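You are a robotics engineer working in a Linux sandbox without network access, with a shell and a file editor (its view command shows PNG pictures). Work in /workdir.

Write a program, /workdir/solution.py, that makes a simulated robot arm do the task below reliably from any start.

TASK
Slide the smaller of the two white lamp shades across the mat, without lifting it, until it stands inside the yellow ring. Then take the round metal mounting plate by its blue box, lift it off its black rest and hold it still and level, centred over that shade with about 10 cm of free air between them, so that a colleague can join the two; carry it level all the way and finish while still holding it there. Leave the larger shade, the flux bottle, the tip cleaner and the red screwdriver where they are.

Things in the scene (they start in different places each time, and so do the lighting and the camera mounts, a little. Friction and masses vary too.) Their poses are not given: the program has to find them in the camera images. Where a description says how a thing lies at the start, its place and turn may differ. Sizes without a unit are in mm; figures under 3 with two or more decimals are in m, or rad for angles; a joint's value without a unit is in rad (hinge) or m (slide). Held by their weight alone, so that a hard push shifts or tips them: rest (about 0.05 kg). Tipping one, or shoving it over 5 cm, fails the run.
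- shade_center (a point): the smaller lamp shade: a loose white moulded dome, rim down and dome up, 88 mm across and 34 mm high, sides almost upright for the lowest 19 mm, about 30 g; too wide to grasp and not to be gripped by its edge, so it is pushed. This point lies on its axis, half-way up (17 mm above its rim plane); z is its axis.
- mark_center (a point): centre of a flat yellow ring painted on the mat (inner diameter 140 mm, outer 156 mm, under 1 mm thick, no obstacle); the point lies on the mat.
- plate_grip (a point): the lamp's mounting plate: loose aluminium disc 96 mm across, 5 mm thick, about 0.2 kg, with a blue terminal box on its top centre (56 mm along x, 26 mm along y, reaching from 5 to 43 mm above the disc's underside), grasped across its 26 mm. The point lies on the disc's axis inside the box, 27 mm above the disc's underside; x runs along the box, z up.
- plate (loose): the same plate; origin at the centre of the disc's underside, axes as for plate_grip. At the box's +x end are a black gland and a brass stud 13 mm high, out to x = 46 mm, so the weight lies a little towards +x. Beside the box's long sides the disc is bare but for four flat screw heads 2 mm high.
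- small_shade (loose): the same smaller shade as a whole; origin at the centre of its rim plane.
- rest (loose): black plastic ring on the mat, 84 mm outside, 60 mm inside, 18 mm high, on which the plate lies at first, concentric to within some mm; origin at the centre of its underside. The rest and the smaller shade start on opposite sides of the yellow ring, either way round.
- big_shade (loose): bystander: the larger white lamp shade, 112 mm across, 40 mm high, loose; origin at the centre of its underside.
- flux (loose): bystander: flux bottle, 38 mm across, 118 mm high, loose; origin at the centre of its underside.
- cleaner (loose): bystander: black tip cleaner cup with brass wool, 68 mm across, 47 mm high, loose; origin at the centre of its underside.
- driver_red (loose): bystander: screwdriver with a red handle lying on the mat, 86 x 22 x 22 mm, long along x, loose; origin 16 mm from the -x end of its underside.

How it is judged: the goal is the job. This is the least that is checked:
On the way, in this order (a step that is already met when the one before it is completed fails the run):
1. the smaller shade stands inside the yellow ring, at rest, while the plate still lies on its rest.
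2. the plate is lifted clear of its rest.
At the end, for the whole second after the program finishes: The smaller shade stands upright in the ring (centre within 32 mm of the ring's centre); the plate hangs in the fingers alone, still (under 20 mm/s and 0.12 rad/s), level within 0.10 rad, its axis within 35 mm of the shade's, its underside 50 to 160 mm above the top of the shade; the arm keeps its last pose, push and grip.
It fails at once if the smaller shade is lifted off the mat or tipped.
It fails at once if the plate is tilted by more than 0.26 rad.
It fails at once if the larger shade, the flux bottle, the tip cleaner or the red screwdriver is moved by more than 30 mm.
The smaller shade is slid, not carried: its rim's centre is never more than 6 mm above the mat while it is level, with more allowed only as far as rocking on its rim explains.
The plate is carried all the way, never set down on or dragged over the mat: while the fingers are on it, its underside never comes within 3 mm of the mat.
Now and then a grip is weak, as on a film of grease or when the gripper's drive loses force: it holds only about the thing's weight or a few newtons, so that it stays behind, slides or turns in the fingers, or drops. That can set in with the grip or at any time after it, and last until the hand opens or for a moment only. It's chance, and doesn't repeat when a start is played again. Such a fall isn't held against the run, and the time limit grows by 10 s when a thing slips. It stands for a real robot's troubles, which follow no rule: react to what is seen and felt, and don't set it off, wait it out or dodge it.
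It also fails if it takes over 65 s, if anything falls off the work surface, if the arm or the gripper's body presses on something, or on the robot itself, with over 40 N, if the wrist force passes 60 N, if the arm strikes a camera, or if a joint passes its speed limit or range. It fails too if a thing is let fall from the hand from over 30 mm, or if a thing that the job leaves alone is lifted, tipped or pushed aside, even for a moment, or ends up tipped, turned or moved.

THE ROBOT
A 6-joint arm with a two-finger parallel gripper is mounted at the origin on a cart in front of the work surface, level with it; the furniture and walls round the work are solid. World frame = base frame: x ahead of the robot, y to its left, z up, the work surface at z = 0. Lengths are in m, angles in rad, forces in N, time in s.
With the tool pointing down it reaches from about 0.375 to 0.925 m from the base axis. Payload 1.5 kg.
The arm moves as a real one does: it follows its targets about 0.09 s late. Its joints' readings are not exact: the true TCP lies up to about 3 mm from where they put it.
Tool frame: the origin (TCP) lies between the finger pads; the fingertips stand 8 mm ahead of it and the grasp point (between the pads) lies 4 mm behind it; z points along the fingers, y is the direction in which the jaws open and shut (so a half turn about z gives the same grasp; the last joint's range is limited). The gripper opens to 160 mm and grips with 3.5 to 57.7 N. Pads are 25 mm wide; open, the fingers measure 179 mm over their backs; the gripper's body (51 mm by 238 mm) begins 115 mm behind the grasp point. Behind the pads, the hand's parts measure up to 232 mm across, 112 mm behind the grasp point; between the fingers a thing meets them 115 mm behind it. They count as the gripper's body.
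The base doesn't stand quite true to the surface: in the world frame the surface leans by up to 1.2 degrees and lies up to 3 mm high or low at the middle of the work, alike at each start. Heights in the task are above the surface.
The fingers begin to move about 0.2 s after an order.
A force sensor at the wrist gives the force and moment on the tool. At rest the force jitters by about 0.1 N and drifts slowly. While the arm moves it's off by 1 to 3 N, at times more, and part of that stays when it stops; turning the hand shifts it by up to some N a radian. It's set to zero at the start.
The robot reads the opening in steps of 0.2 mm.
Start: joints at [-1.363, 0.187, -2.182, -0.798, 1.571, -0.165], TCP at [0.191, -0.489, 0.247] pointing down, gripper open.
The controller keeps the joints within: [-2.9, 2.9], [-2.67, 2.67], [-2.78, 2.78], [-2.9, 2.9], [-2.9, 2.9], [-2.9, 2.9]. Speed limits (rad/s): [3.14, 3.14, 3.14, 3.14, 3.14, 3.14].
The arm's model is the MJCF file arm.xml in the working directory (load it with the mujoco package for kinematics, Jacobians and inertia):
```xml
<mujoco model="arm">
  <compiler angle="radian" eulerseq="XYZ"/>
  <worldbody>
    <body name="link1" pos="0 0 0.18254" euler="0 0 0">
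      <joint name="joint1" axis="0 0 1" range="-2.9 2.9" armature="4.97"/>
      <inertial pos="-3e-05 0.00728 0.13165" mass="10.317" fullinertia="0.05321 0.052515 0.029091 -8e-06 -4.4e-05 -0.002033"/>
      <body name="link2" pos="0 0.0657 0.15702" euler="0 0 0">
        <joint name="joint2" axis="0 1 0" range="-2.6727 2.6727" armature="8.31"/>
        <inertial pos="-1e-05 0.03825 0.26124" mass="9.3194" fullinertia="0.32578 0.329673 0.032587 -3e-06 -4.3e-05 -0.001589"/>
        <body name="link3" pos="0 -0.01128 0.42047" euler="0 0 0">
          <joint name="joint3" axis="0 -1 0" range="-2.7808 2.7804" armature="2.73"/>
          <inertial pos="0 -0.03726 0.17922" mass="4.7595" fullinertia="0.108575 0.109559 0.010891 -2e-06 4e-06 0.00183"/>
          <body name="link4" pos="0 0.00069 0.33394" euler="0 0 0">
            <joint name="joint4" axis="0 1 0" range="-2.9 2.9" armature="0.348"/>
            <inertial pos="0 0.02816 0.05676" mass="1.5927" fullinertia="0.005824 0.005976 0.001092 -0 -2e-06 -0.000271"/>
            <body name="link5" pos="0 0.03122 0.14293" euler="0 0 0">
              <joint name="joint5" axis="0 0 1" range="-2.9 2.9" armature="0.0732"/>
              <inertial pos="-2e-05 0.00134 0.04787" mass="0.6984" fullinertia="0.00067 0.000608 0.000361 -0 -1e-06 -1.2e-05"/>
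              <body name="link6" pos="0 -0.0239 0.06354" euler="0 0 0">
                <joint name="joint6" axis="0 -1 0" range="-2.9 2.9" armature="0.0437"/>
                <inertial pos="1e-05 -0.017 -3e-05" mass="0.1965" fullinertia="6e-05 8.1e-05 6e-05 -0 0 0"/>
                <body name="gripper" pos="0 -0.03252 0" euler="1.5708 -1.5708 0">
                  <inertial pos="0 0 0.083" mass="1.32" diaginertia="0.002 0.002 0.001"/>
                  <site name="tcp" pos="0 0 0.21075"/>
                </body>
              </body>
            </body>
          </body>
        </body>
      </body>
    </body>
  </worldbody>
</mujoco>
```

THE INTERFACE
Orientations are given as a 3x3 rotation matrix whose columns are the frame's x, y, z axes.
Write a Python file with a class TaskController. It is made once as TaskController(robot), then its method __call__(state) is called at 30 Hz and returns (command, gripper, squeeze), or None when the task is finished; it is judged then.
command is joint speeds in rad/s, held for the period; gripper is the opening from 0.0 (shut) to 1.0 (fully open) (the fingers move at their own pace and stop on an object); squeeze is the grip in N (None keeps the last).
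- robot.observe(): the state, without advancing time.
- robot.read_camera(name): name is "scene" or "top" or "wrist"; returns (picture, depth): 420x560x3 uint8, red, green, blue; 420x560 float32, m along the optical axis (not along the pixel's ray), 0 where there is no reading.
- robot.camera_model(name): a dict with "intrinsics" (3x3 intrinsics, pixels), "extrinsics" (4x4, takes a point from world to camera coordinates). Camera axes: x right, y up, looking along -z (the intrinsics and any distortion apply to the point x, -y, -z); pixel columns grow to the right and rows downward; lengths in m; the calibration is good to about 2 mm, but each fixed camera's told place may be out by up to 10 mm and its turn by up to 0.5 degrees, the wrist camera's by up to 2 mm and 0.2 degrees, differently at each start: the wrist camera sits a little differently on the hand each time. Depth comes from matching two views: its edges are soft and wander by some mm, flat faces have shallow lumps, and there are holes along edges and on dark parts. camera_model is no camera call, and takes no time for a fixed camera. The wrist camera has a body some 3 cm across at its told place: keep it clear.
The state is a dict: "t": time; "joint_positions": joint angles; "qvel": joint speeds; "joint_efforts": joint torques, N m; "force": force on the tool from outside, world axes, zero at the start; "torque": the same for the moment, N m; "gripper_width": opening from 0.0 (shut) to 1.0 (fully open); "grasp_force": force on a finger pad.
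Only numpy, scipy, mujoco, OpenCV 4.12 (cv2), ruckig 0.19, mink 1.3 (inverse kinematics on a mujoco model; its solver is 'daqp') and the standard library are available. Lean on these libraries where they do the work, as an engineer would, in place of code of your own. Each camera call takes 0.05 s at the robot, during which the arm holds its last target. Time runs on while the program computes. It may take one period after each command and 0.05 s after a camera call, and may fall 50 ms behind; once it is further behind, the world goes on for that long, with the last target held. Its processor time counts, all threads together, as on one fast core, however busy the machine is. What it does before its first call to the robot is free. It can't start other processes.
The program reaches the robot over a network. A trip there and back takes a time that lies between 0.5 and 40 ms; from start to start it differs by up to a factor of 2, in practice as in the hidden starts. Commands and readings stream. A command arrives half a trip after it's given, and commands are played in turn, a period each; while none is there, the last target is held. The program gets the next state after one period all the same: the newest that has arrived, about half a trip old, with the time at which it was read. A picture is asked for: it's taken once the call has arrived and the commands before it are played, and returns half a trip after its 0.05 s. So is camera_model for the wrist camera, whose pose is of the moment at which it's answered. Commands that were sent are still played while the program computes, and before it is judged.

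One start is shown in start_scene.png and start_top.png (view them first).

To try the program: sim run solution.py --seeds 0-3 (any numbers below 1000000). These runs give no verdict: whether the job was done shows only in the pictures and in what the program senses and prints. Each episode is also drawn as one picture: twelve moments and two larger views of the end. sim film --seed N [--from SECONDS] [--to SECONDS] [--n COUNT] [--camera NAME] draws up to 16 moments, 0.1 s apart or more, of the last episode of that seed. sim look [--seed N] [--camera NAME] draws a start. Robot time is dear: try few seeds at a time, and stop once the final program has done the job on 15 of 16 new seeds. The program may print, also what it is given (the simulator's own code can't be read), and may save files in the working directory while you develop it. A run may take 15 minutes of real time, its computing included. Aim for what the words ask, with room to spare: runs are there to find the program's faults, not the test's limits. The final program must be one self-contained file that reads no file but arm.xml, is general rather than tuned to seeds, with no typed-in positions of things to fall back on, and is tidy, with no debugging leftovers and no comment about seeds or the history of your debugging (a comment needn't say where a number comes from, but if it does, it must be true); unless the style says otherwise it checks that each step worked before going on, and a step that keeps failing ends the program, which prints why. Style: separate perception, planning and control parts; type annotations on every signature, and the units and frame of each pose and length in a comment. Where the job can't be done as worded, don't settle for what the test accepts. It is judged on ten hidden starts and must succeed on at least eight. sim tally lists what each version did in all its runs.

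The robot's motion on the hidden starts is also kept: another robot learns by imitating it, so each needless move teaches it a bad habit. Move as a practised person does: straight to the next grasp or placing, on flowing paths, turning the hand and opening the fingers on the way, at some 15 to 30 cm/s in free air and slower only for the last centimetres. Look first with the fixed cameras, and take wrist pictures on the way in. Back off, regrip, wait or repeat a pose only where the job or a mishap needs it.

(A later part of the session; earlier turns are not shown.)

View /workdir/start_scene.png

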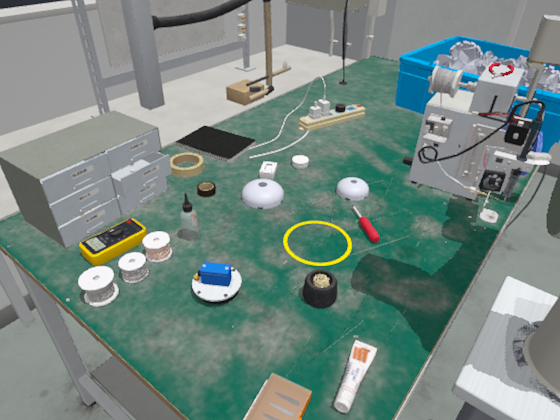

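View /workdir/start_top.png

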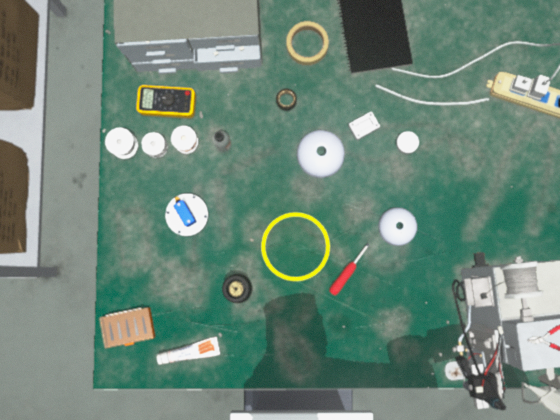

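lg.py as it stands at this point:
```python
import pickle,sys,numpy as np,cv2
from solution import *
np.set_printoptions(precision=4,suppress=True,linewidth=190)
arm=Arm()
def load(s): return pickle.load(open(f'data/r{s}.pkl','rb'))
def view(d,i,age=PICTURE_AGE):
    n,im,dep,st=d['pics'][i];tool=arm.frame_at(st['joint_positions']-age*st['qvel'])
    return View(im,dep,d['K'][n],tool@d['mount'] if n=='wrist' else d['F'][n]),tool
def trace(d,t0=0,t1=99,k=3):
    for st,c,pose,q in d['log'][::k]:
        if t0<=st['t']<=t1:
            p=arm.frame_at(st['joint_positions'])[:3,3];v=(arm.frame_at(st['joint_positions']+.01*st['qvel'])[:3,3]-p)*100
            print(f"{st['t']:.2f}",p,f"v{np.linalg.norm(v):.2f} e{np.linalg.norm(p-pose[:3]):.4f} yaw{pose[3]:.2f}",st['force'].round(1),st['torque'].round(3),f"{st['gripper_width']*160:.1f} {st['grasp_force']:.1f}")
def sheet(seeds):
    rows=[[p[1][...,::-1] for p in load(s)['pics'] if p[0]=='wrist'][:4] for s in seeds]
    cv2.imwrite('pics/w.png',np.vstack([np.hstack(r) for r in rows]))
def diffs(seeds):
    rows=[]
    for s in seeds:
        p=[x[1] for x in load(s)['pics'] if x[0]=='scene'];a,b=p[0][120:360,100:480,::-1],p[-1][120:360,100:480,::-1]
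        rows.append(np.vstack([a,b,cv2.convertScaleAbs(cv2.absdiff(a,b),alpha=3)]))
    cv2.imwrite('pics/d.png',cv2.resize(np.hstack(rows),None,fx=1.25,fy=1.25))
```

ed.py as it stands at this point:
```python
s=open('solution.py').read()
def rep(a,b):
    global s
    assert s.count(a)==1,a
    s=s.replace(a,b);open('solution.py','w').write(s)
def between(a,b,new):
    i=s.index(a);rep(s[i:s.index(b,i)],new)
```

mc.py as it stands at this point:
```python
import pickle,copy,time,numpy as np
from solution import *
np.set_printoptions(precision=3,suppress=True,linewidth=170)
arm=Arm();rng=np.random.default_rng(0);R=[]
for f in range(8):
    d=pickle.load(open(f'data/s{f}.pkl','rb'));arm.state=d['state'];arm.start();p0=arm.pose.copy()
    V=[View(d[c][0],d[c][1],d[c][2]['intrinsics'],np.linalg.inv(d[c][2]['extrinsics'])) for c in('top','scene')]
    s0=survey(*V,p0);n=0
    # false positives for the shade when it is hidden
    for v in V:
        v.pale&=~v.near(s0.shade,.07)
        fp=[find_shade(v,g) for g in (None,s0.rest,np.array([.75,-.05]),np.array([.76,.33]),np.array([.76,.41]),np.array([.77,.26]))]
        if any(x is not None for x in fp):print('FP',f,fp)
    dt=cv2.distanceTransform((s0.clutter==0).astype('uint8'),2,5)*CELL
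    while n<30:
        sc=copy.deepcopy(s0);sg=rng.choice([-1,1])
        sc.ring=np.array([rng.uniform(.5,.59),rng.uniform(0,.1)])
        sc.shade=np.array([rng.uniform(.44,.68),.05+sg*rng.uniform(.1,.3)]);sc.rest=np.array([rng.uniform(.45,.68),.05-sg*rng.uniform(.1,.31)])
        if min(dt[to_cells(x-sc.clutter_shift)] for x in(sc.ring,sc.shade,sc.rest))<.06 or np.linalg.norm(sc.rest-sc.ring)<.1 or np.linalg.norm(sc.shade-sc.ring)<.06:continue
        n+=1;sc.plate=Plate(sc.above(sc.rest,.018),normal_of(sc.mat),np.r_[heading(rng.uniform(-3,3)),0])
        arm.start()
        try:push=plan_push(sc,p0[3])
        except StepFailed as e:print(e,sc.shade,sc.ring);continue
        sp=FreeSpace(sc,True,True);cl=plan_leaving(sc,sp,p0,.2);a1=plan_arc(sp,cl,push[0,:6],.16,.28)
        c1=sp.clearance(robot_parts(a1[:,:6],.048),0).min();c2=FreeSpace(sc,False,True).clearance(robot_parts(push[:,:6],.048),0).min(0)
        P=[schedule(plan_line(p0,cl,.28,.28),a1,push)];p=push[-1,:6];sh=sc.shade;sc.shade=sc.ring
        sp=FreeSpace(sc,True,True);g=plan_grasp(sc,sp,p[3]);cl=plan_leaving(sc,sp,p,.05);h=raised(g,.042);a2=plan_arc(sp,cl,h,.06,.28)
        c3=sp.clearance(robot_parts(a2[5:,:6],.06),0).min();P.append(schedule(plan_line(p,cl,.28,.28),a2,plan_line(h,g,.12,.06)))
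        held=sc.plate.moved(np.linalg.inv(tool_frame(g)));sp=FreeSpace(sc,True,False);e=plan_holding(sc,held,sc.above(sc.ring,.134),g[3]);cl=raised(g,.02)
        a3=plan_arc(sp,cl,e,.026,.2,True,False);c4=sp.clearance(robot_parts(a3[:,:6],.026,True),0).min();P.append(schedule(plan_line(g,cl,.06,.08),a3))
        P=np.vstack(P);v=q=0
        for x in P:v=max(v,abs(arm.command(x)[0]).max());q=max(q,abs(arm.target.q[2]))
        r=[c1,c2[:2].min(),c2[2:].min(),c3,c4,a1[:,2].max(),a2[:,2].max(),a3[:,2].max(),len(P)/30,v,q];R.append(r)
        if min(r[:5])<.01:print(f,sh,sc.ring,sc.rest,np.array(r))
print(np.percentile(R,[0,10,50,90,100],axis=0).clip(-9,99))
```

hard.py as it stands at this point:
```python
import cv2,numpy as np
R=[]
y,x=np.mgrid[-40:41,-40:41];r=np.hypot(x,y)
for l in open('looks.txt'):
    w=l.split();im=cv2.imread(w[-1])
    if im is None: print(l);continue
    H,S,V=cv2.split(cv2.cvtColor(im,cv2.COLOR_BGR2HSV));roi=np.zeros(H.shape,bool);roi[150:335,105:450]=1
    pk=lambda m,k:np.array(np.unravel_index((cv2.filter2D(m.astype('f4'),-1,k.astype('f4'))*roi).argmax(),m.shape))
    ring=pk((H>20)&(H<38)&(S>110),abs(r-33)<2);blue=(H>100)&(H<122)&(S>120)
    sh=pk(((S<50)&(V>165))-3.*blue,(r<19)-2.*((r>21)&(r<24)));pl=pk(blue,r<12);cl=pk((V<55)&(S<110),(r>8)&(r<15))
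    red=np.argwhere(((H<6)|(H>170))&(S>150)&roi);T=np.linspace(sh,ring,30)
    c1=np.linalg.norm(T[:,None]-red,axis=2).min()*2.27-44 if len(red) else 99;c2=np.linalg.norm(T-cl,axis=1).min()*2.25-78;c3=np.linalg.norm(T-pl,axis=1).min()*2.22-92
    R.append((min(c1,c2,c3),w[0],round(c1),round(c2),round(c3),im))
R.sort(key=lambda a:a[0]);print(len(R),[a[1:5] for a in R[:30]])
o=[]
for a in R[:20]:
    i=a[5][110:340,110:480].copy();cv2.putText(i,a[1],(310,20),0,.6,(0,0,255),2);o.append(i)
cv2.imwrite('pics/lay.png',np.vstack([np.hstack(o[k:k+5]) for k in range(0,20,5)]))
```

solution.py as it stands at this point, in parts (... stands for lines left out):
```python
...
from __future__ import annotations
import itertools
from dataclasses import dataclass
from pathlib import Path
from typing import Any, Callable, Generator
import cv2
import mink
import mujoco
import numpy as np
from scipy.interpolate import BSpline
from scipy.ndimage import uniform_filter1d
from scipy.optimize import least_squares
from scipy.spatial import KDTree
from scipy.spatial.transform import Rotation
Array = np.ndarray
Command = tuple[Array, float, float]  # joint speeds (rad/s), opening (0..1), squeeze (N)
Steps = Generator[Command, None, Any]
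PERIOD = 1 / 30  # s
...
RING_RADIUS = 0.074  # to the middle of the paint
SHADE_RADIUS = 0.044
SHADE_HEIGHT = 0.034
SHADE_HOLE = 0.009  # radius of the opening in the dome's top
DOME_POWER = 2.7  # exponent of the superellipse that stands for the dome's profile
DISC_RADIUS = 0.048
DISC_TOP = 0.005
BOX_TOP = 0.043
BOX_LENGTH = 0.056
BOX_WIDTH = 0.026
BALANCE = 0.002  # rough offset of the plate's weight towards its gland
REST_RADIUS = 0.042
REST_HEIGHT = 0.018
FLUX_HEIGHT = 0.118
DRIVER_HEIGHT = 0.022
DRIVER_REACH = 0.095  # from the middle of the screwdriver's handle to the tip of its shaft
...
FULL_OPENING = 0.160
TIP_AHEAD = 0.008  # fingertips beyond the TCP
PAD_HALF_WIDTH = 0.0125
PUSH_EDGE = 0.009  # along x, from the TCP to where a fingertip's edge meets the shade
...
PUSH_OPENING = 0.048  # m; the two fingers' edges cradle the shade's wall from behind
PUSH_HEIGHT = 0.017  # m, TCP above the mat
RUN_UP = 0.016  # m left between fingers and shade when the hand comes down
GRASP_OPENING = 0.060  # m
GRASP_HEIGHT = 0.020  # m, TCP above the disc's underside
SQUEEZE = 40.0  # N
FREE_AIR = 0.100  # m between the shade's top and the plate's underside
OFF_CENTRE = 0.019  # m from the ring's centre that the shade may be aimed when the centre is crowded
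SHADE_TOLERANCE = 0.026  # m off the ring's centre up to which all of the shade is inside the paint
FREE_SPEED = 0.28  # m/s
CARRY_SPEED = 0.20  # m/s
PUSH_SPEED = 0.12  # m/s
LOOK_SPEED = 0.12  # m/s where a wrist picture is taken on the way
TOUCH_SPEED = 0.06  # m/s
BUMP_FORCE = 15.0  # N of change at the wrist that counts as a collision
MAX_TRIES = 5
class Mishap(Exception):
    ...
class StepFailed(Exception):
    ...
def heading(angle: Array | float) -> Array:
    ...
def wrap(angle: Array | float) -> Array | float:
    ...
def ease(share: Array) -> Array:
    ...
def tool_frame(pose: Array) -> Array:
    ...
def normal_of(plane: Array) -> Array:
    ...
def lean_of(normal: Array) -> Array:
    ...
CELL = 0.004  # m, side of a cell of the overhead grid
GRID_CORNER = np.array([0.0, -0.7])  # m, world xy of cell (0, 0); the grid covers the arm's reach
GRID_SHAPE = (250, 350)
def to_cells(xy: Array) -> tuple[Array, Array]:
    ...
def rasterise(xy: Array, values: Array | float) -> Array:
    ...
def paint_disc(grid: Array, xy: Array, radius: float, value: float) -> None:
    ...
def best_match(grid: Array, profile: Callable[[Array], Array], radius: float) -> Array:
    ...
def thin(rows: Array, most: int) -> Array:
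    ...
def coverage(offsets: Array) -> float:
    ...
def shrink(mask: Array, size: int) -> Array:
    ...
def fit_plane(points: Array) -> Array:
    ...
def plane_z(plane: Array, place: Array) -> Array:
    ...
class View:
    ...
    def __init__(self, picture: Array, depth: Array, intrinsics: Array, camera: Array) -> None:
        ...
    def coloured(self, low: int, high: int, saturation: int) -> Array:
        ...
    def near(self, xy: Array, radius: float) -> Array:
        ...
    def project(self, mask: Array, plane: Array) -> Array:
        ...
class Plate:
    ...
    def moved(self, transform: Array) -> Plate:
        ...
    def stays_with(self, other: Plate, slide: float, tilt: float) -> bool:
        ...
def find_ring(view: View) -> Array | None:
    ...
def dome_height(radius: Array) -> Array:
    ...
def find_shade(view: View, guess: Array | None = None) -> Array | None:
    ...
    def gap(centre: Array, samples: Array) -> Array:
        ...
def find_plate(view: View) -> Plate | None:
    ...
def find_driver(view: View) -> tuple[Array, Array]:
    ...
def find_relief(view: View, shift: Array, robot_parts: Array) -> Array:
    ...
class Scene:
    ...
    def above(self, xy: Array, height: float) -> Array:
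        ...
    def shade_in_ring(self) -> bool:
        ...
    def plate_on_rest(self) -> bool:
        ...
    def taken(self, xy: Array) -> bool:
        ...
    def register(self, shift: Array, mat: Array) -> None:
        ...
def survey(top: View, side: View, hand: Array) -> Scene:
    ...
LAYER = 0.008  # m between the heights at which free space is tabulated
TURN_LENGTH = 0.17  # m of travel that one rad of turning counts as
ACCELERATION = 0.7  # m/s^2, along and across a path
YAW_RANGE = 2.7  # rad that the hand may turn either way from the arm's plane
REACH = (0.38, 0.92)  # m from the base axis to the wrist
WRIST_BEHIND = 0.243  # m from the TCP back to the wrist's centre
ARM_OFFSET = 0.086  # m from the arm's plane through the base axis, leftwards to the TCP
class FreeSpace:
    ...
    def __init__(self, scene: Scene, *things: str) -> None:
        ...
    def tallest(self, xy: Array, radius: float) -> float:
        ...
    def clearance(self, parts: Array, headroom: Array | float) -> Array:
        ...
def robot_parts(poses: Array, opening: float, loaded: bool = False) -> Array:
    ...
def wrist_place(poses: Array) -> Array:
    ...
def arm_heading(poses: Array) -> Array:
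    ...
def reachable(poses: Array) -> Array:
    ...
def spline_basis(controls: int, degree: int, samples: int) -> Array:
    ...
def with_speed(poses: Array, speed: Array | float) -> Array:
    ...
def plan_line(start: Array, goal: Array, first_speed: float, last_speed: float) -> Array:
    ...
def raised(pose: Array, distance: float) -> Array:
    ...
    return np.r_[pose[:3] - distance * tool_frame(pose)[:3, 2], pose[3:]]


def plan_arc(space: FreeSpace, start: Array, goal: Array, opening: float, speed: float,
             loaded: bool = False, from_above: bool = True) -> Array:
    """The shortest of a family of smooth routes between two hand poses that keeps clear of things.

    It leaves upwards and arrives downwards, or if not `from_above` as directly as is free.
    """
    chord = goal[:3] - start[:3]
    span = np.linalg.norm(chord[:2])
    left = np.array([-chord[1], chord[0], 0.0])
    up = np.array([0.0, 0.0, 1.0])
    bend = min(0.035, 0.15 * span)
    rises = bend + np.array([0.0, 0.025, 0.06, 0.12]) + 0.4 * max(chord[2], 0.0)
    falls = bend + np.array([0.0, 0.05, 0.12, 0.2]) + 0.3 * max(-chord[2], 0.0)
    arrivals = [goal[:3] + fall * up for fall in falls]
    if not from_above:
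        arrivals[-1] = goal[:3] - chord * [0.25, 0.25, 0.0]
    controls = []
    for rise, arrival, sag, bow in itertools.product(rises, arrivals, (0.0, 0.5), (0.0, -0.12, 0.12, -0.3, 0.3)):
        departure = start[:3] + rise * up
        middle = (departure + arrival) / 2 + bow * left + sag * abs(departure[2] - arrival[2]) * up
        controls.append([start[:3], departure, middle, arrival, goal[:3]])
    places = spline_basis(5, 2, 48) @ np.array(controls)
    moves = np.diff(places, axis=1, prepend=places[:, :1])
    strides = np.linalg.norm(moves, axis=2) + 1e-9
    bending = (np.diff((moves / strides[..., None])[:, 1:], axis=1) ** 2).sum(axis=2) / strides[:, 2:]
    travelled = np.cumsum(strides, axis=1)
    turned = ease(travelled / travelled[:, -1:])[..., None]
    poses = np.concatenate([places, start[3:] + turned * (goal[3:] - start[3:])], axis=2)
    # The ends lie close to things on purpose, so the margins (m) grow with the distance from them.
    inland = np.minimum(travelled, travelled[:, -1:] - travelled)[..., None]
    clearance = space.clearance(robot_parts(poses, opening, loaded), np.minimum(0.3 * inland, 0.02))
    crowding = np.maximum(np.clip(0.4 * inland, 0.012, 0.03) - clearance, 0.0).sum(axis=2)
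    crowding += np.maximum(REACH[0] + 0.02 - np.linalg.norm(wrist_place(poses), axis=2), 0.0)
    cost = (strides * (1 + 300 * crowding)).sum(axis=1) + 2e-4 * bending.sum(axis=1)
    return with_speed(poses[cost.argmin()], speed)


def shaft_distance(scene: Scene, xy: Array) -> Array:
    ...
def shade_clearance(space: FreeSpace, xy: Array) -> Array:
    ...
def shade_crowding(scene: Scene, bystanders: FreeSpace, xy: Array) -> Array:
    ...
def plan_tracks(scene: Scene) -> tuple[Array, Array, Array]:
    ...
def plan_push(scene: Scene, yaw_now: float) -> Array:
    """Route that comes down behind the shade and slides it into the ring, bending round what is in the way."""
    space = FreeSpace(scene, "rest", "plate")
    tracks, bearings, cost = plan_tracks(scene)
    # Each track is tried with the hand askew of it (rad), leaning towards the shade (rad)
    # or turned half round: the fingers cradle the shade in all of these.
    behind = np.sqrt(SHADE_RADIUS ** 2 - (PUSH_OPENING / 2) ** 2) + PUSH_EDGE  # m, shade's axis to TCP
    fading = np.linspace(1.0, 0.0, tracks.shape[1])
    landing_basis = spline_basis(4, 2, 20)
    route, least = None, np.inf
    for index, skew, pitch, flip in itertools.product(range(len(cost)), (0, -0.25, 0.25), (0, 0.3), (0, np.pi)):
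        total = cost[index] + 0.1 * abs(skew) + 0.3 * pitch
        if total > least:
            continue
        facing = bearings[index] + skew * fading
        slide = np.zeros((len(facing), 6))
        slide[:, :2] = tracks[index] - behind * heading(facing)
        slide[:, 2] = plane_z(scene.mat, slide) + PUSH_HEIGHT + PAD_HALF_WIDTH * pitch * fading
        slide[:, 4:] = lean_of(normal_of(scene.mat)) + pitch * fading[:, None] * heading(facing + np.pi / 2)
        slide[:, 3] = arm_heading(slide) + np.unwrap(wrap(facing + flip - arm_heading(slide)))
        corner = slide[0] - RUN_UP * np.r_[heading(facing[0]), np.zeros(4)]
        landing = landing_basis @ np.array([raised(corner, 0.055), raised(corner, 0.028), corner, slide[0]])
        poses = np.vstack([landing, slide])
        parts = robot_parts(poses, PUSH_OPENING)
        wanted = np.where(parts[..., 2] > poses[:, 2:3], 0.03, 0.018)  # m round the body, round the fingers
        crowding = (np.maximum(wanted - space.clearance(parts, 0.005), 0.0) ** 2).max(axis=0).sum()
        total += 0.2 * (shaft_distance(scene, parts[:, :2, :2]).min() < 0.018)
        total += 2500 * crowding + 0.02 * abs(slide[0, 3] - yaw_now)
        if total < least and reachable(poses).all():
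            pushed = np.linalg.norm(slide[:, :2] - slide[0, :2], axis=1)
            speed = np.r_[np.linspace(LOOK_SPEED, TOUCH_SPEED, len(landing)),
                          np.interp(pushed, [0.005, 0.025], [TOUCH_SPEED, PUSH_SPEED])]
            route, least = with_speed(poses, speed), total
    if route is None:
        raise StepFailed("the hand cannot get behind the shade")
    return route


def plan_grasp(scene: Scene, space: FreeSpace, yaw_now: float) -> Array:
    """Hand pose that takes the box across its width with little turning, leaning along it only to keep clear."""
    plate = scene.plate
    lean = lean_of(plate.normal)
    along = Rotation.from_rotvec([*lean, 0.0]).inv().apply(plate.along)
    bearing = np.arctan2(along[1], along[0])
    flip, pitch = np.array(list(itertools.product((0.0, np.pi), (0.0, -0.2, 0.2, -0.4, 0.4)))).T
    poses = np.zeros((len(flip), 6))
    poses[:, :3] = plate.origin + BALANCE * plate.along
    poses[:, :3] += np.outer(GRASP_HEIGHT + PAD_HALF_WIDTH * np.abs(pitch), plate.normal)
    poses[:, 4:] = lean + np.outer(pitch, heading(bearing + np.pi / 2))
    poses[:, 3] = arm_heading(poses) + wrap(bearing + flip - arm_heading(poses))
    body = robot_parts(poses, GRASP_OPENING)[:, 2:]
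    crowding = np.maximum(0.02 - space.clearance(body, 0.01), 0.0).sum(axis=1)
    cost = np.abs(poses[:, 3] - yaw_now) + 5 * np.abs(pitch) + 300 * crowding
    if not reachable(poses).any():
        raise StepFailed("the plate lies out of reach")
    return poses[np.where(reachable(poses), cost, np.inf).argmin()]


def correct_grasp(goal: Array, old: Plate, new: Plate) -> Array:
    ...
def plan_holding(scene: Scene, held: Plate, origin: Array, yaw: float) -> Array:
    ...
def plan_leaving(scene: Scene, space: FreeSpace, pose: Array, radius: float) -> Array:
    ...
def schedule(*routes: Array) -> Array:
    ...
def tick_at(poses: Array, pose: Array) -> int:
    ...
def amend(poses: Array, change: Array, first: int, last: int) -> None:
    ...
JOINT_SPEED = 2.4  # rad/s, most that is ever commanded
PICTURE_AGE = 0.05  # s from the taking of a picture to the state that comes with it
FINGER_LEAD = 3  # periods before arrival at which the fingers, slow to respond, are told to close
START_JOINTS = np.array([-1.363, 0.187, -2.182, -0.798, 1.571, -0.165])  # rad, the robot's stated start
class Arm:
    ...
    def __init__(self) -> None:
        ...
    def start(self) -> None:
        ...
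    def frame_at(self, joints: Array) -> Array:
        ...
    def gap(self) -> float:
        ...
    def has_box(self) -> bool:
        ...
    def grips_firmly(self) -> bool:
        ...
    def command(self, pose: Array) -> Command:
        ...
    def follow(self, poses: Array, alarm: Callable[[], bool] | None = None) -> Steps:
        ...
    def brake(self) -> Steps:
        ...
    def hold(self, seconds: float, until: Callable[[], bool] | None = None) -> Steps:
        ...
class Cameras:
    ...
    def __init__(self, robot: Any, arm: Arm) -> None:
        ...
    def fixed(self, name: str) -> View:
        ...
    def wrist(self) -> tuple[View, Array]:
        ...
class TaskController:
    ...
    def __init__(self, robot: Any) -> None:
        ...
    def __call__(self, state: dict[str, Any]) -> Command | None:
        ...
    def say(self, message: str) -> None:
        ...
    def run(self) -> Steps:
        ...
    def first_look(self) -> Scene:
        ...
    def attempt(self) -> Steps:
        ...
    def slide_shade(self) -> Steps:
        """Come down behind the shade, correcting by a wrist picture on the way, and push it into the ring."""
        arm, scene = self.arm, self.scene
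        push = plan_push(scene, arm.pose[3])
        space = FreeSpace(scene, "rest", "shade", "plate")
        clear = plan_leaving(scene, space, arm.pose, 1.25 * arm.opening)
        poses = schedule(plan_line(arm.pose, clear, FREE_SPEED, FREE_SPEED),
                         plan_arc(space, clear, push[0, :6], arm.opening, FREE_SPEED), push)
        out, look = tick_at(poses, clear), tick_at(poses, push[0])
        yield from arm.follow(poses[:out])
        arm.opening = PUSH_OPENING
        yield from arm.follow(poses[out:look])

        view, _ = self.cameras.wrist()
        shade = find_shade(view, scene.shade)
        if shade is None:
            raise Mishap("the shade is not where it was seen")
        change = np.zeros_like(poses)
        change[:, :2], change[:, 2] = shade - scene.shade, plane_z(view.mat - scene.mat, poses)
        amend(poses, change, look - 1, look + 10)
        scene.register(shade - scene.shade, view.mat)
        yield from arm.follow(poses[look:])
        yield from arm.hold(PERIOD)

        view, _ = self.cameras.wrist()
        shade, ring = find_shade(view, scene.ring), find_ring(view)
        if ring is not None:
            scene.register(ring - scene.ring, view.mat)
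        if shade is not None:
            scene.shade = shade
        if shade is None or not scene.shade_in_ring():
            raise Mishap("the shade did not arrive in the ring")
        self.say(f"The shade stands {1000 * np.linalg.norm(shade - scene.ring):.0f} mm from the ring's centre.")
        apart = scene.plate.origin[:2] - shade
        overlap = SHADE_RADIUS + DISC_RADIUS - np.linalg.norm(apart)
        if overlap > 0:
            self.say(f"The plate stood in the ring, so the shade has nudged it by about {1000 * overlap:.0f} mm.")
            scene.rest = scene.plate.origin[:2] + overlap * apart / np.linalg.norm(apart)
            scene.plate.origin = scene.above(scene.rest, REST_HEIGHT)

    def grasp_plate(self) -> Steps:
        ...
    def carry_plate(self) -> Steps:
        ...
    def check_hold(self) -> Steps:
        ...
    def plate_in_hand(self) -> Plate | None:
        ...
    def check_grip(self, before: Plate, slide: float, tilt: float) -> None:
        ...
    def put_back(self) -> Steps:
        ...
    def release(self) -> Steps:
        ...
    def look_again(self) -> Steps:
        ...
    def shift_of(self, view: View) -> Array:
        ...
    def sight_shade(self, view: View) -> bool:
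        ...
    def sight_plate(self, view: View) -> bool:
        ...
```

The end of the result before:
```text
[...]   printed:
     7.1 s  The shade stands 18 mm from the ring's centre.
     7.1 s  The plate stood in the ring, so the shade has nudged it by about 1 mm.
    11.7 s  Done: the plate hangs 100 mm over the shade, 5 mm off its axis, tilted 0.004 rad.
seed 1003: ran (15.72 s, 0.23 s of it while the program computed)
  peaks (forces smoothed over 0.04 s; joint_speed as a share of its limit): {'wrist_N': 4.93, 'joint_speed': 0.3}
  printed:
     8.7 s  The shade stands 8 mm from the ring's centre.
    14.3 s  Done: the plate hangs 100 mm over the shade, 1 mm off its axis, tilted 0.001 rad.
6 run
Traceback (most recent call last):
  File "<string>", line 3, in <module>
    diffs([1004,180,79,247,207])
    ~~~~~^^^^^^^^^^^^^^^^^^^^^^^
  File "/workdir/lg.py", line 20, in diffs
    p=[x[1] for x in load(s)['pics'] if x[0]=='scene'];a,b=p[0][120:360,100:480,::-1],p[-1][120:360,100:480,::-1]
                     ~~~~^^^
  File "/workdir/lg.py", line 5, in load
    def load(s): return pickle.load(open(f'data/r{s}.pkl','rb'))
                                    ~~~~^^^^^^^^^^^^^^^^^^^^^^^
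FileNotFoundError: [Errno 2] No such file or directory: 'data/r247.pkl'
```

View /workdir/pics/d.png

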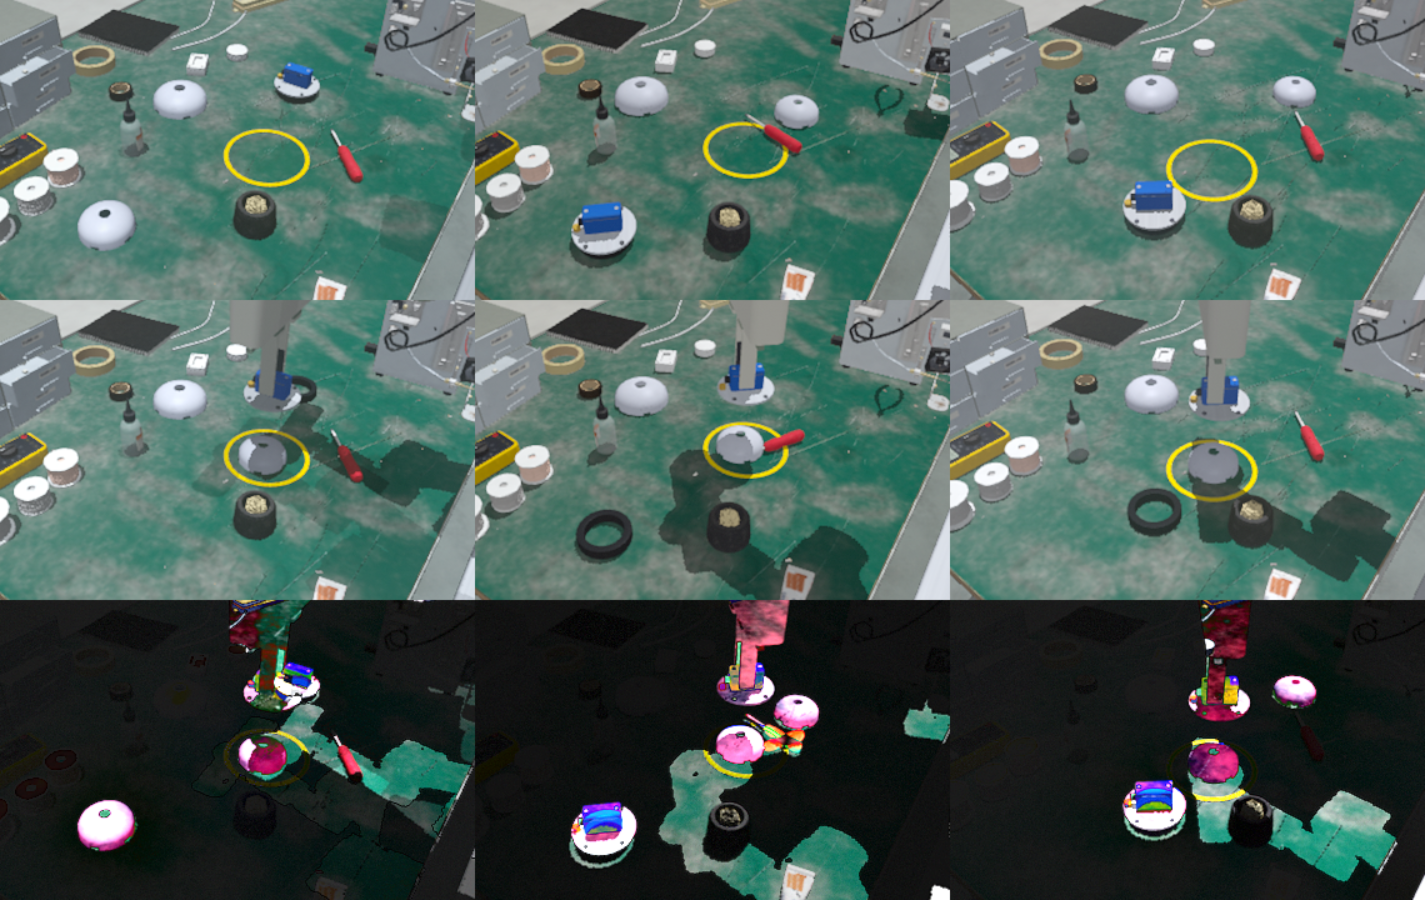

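```bash
cd /workdir; cp $(grep '247 drawn' out.txt | awk '{print $NF}') pics/z.png; python -c "
from lg import *
diffs([1004,180,79,207])
d=pickle.load(open('data/h247.pkl','rb'));arm.state=d['state'];arm.start()
V=[View(d[c][0],d[c][1],d[c][2]['intrinsics'],np.linalg.inv(d[c][2]['extrinsics'])) for c in('top','scene')]
sc=survey(*V,arm.pose);P=plan_push(sc,arm.pose[3]);sp=FreeSpace(sc,'shade');cl=plan_leaving(sc,sp,arm.pose,.2);a=plan_arc(sp,cl,P[0,:6],.16,.28)
S=schedule(plan_line(arm.pose,cl,.28,.28),a,P);print(sc.shade,sc.ring)
for i in range(40,130,5):print(round(i/30+.5,2),S[i],(sp.clearance(robot_parts(S[i],.048),0)*1000).astype(int))
i,j=to_cells(sc.shade-sc.clutter_shift)
print((sc.clutter[i-50:i+25,j-36:j+3].reshape(25,3,13,3).max((1,3))*100).astype(int)[::-1,::-1])
"
```

View /workdir/pics/z.png

View /workdir/pics/d.png

```text
[ 0.4239 -0.2722] [0.5568 0.0578]
1.83 [ 0.2736 -0.4783  0.4534 -0.7508 -0.0522  0.0184] [-9223372036854775808 -9223372036854775808 -9223372036854775808 -9223372036854775808 -9223372036854775808 -9223372036854775808 -9223372036854775808 -9223372036854775808 -9223372036854775808
 -9223372036854775808 -9223372036854775808 -9223372036854775808]
2.0 [ 0.3038 -0.4713  0.4347 -0.5794 -0.0722  0.0256] [-9223372036854775808 -9223372036854775808 -9223372036854775808 -9223372036854775808 -9223372036854775808 -9223372036854775808 -9223372036854775808 -9223372036854775808 -9223372036854775808
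 -9223372036854775808 -9223372036854775808 -9223372036854775808]
2.17 [ 0.3302 -0.4589  0.4156 -0.3991 -0.0934  0.033 ] [-9223372036854775808 -9223372036854775808 -9223372036854775808 -9223372036854775808 -9223372036854775808 -9223372036854775808 -9223372036854775808 -9223372036854775808 -9223372036854775808
 -9223372036854775808 -9223372036854775808 -9223372036854775808]
2.33 [ 0.3522 -0.4412  0.3966 -0.2132 -0.1152  0.0408] [-9223372036854775808 -9223372036854775808 -9223372036854775808 -9223372036854775808 -9223372036854775808 -9223372036854775808 -9223372036854775808 -9223372036854775808 -9223372036854775808
 -9223372036854775808 -9223372036854775808 -9223372036854775808]
2.5 [ 0.3694 -0.419   0.3783 -0.0244 -0.1373  0.0486] [-9223372036854775808 -9223372036854775808 -9223372036854775808 -9223372036854775808 -9223372036854775808 -9223372036854775808 -9223372036854775808 -9223372036854775808 -9223372036854775808
 -9223372036854775808 -9223372036854775808 -9223372036854775808]
2.67 [ 0.3822 -0.3936  0.3607  0.1652 -0.1595  0.0565] [-9223372036854775808 -9223372036854775808 -9223372036854775808 -9223372036854775808 -9223372036854775808 -9223372036854775808 -9223372036854775808 -9223372036854775808 -9223372036854775808
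 -9223372036854775808 -9223372036854775808 -9223372036854775808]
2.83 [ 0.3915 -0.3697  0.3392  0.3534 -0.1816  0.0643] [                  32                   40 -9223372036854775808 -9223372036854775808 -9223372036854775808 -9223372036854775808 -9223372036854775808 -9223372036854775808 -9223372036854775808
 -9223372036854775808 -9223372036854775808 -9223372036854775808]
3.0 [ 0.3984 -0.3518  0.311   0.538  -0.2032  0.072 ] [                  22                  -13 -9223372036854775808 -9223372036854775808 -9223372036854775808 -9223372036854775808 -9223372036854775808 -9223372036854775808 -9223372036854775808
 -9223372036854775808 -9223372036854775808 -9223372036854775808]
3.17 [ 0.4033 -0.339   0.2786  0.7163 -0.2241  0.0794] [                  34                  -13 -9223372036854775808 -9223372036854775808 -9223372036854775808 -9223372036854775808 -9223372036854775808 -9223372036854775808 -9223372036854775808
 -9223372036854775808 -9223372036854775808 -9223372036854775808]
3.33 [ 0.4068 -0.3298  0.2432  0.8842 -0.2438  0.0864] [                  34                   -8 -9223372036854775808 -9223372036854775808 -9223372036854775808 -9223372036854775808 -9223372036854775808 -9223372036854775808 -9223372036854775808
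 -9223372036854775808 -9223372036854775808 -9223372036854775808]
3.5 [ 0.4092 -0.3234  0.2051  1.0361 -0.2615  0.0927] [                  10                  -13                   55                   21                   44                   63                   80 -9223372036854775808 -9223372036854775808
 -9223372036854775808 -9223372036854775808 -9223372036854775808]
3.67 [ 0.4109 -0.3191  0.1642  1.163  -0.2764  0.098 ] [                  10                  -13                   15                   12                   33                   58                   65                  121 -9223372036854775808
 -9223372036854775808 -9223372036854775808 -9223372036854775808]
3.83 [ 0.4118 -0.3167  0.1212  1.2501 -0.2866  0.1016] [                   4                  -13                   26                   20                   32                   58                   49                  128                   52
 -9223372036854775808                  211                  158]
4.0 [ 0.412  -0.3162  0.0851  1.2819 -0.2904  0.1029] [  4 -13  28   6   4  25  40 119  46 122 191 121]
4.17 [ 0.4106 -0.3202  0.0625  1.2863 -0.2909  0.1031] [  1 -13  26   0   0  22  29  97  42 108 133  75]
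4.33 [ 0.4088 -0.3252  0.0459  1.2863 -0.2909  0.1031] [ -4 -13  20  -2  -7  19  24  92  34  95 120  59]
4.5 [ 0.4079 -0.3276  0.0316  1.2863 -0.2909  0.1031] [ -4 -13  18  -4  -7  15  20  92  14  89 115  59]
4.67 [ 0.41   -0.3198  0.025   1.2858 -0.2908  0.1032] [  1 -13  26   0   0  22  28  97   6  94 119  62]
[[ 0  0  0  0  0  0  0  0  0  0  0  0  0]
 [ 0  0  0  0  0  0  0  0  0  0  0  0  0]
 [ 0  0  0  0  0  0  0  0  0  0  6  5  3]
 [ 0  0  0  0  0  0  0  0  0 11 30 11 11]
 [ 0  0  0  0  0  0  0 29 31 31 31 31 31]
 [ 0  0  0  0  0 11 11 30 31 31 31 31 31]
 [ 0  0  0  0 11 20 21 29 30 31 31 31 31]
 [ 0  0  0  0 21 21 21 29 30 31 31 31 30]
 [ 0  0  0  0 21 21 22 23 31 31 32 31 31]
 [ 0  0  0  0 11 21 21 29 30 31 30 29 25]
 [ 0  0  0  0 11 21 21 22 23 24 24 28 23]
 [ 0  0  0  0  0 11 19 20 23 29 29 29 28]
 [ 0  0  0  0  0 11 11 12 29 31 31 31 31]
 [ 0  0  0  0  0 13 12 12 31 31 32 32 32]
 [ 0  0  0  0  0  0  0 11 31 32 32 32 32]
 [ 0  0  0  0 11 15 16 21 31 32 32 33 32]
 [ 0  0  0  0 11 16 19 24 31 32 32 32 32]
 [ 0  0  0  0  0 19 19 25 31 31 32 31 32]
 [ 0  0  0  0  0 21 21 25 30 31 31 31 31]
 [ 0  0  0  0 11 23 22 25 30 31 30 30 31]
 [ 0  0  0 11 12 27 26 25 23 11  0  0  0]
 [ 0  0 11 25 26 28 27 26 24  0  0  0  0]
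 [ 0  0 11 25 26 28 28 26 24  0  0  0  0]
 [ 0  0 11 26 26 26 27 25 11  0  0  0  0]
 [ 0  0  0 25 25 26 28 27 11 11  0  0  0]]
<string>:8: RuntimeWarning: invalid value encountered in cast
```

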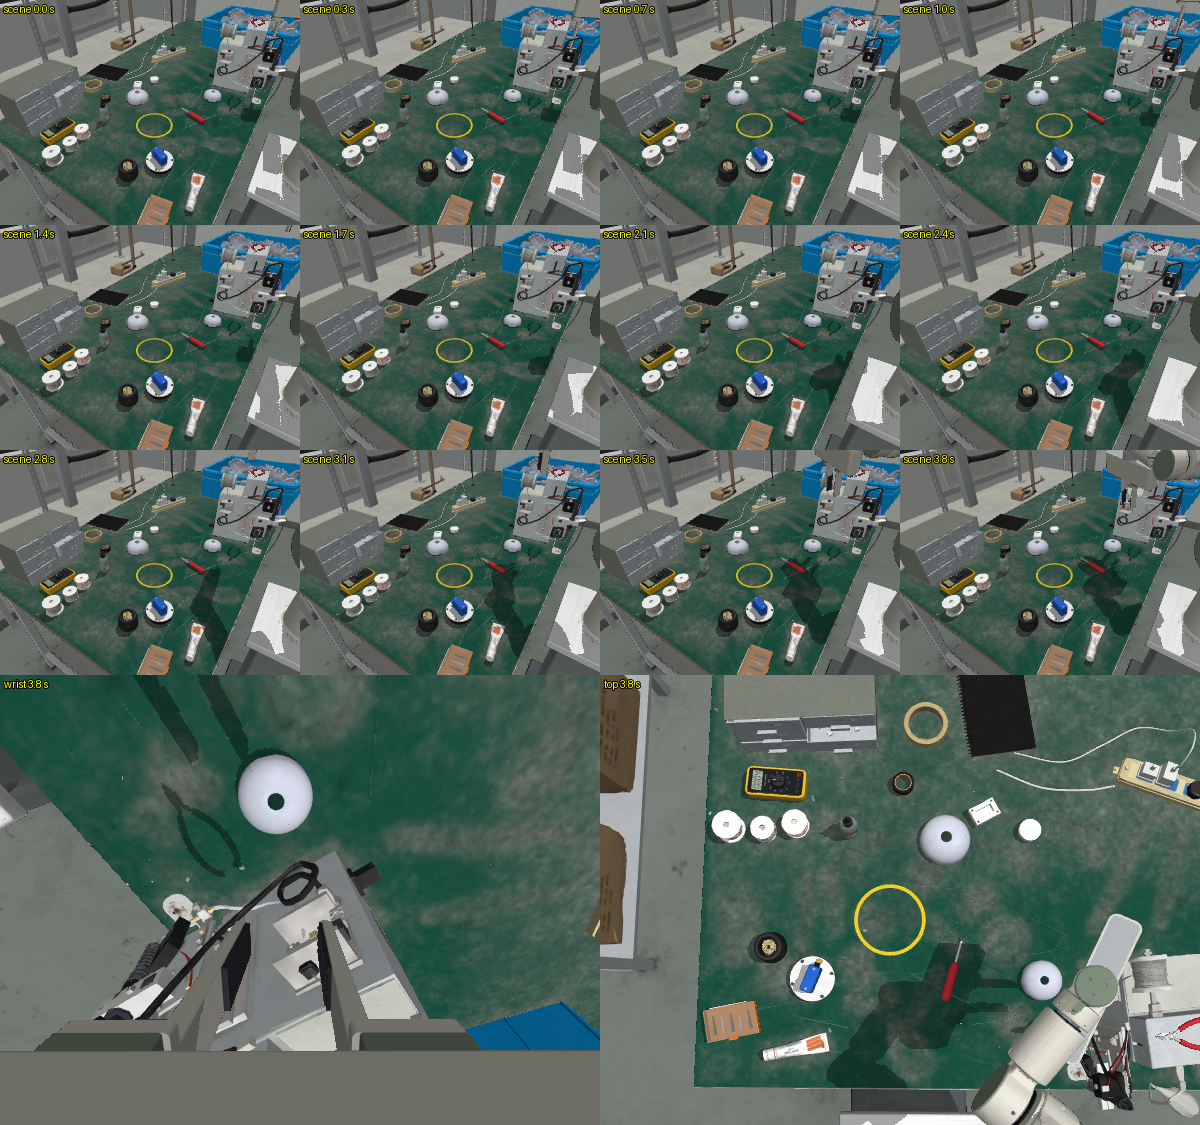

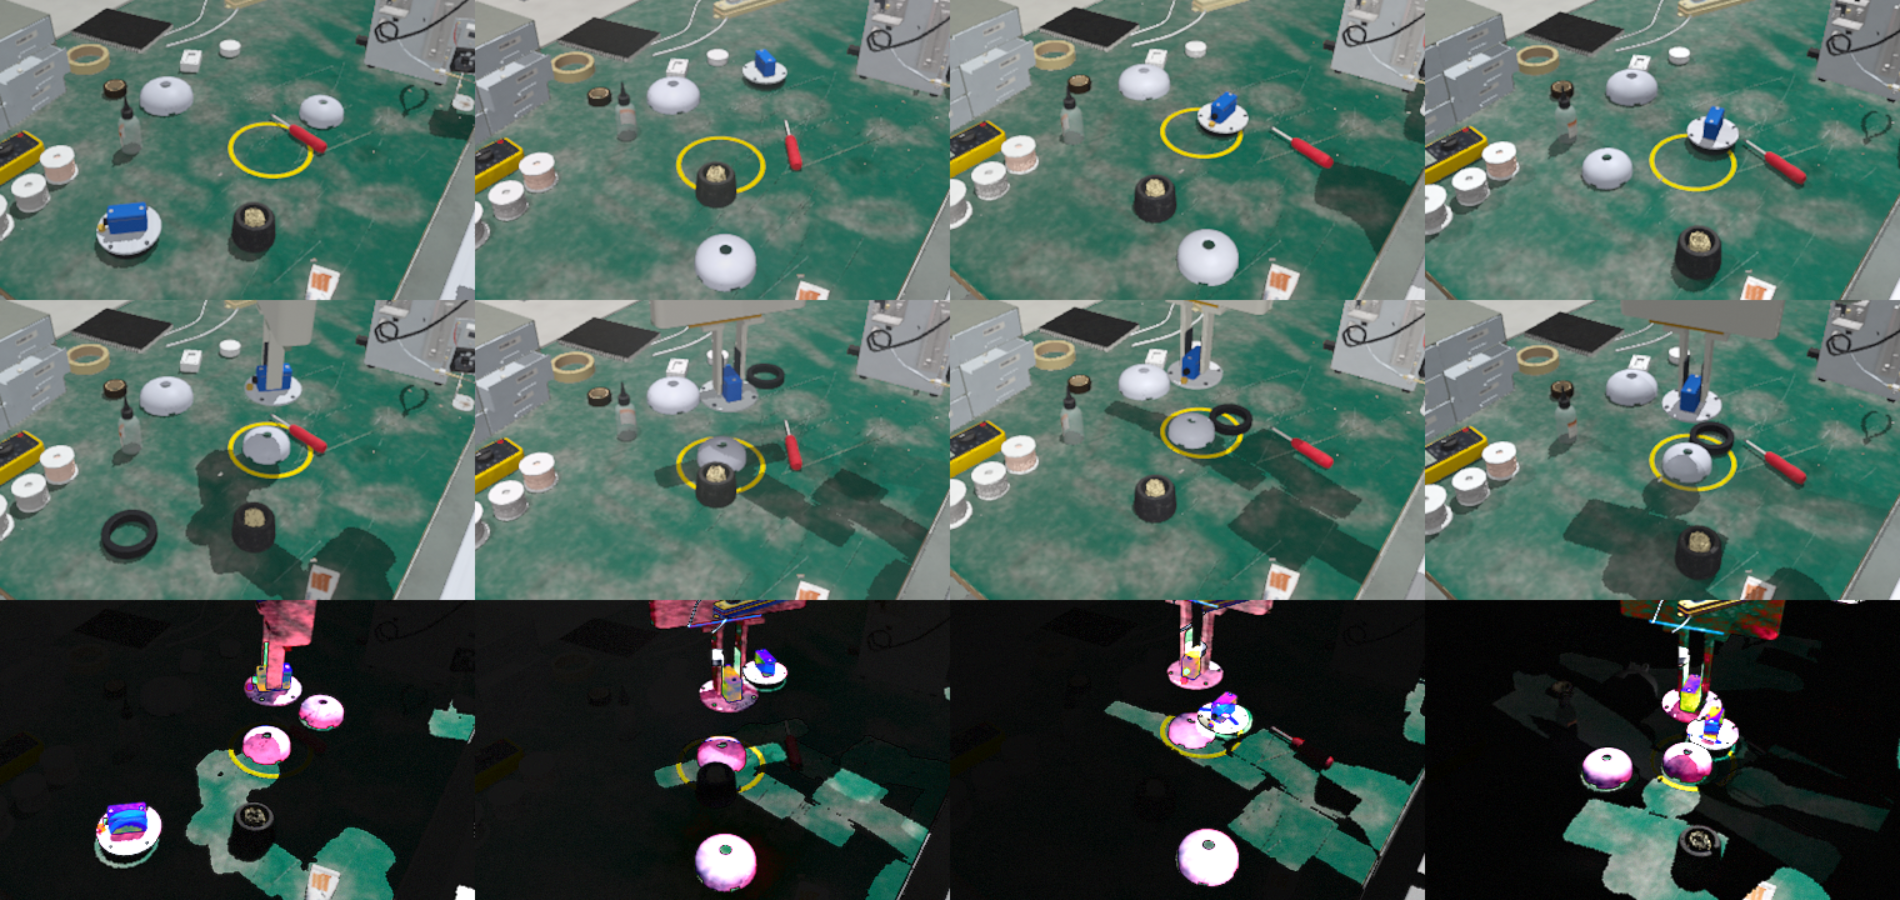

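```bash
cd /workdir; python - <<'E'
from ed import *
rep("arrivals = [goal[:3] + fall * up for fall in falls]","arrivals = [raised(goal, fall)[:3] for fall in falls]")
rep("departure = start[:3] + rise * up","departure = raised(start, rise)[:3]")
rep("It leaves upwards and arrives downwards, or if not `from_above` as directly as is free.","It leaves and arrives along the fingers; unless `from_above`, it may also arrive level.")
rep('''    crowding = np.maximum(np.clip(0.4 * inland, 0.012, 0.03) - clearance, 0.0).sum(axis=2)
''','''    crowding = np.maximum(np.clip(0.4 * inland, 0.012, 0.03) - clearance, 0.0).sum(axis=2)
    crowding += 10 * (np.maximum(0.01 - clearance, 0.0) * (inland > 0.03)).sum(axis=2)
''')
rep('''    return with_speed(poses[cost.argmin()], speed)''','''    best = cost.argmin()
    between = poses[best, inland[best, :, 0] > 0.04]
    if np.any(space.clearance(robot_parts(between, opening, loaded), 0.0) < -CELL):
        raise StepFailed("no free path was found for the hand")
    return with_speed(poses[best], speed)''')
rep("        crowding = (np.maximum(wanted - space.clearance(parts, 0.005), 0.0)","        clearance = space.clearance(parts, 0.005)\n        crowding = (np.maximum(wanted - clearance, 0.0)")
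rep("if total < least and reachable(poses).all():","if total < least and clearance.min() > -CELL and reachable(poses).all():")
rep("cannot get behind the shade","cannot get behind the shade without striking something")
rep('''    crowding = np.maximum(0.02 - space.clearance(body, 0.01), 0.0).sum(axis=1)
    cost = np.abs(poses[:, 3] - yaw_now) + 5 * np.abs(pitch) + 300 * crowding
    if not reachable(poses).any():
        raise StepFailed("the plate lies out of reach")
    return poses[np.where(reachable(poses), cost, np.inf).argmin()]
''','''    clearance = space.clearance(body, 0.005)
    cost = np.abs(poses[:, 3] - yaw_now) + 5 * np.abs(pitch) + 300 * np.maximum(0.025 - clearance, 0.0).sum(axis=1)
    possible = reachable(poses) & (clearance.min(axis=1) > -CELL)
    if not possible.any():
        raise StepFailed("the hand cannot get at the plate")
    return poses[np.where(possible, cost, np.inf).argmin()]
''')
rep("plan_arc(space, clear, push[0, :6], arm.opening, FREE_SPEED)","plan_arc(space, clear, push[0, :6], GRASP_OPENING, FREE_SPEED)")
E
sed -i 's/R.append((min/SS.append((w[0],*sh,*pl));R.append((min/; s/^R=\[\]/R=[];SS=[]/' hard.py; cat >> hard.py <<'E'
for k in (1,3):print([(a[0],int(a[k]),int(a[k+1])) for a in sorted(SS,key=lambda a:np.hypot(a[k]-310,a[k+1]-470))[:10]])
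E
python hard.py | tail -2
sed -i "s/FreeSpace(sc,True,True)/FreeSpace(sc,'rest','shade','plate')/g; s/FreeSpace(sc,False,True)/FreeSpace(sc,'rest','plate')/; s/FreeSpace(sc,True,False)/FreeSpace(sc,'rest','shade')/; /print('FP'/d; s/push\[0,:6\],.16/push[0,:6],.06/" mc.py
python - <<'E'
s=open('mc.py').read()
i=s.index("        sp=FreeSpace(sc,'rest','shade','plate');cl");j=s.index("print(np.percentile")
s=s[:i]+"        try:\n"+''.join('  '+l+'\n' for l in s[i:j].splitlines())+"        except StepFailed as e:print(e,sc.shade,sc.rest)\n"+s[j:]
s=s.replace("q=max(q,abs(arm.target.q[2]))","q=max(q,abs(arm.target.q).max())").replace(".048),0).min();c2",".048),0).min();c1=min(c1,sp.clearance(robot_parts(a1[np.linalg.norm(a1[:,:3]-cl[:3],axis=1)<.2,:6][:14],.16),0).min());c2")
open('mc.py','w').write(s)
E
python mc.py
```

```text
[('247', 287, 421), ('177', 266, 418), ('62', 255, 428), ('137', 271, 409), ('104', 245, 423), ('74', 233, 443), ('9', 258, 402), ('35', 246, 413), ('109', 240, 419), ('128', 237, 421)]
[('36', 262, 430), ('223', 274, 418), ('202', 278, 412), ('146', 276, 411), ('183', 261, 414), ('260', 270, 407), ('209', 264, 410), ('189', 264, 407), ('125', 235, 445), ('102', 234, 433)]
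0 [ 0.523 -0.136] [0.576 0.007] [0.672 0.268] [ 0.064  0.075  0.037  0.035  0.007  0.378  0.163  0.154 10.433  1.012  2.261]
6 [ 0.444 -0.243] [0.557 0.051] [0.453 0.261] [ 0.019  0.007  0.021  0.139  0.018  0.378  0.111  0.154 14.033  0.966  2.7  ]
7 [0.51  0.234] [0.525 0.078] [ 0.491 -0.235] [ 0.08   0.051  0.288  0.014  0.008  0.376  0.118  0.16  11.7    1.29   2.642]
[[ 0.019  0.007  0.021  0.014  0.007  0.366  0.097  0.152  9.1    0.83   2.181]
 [ 0.036  0.019  0.033  0.057  0.029  0.371  0.103  0.153 10.     0.86   2.188]
 [ 0.071  0.044  0.145  0.108  0.057  0.377  0.115  0.154 11.433  0.965  2.329]
 [ 0.088  0.079  0.26   0.162  0.101  0.381  0.118  0.155 12.833  1.479  2.631]
 [ 0.098  0.112  0.289  0.207  0.161  0.406  0.163  0.16  15.333  1.678  2.701]]
```

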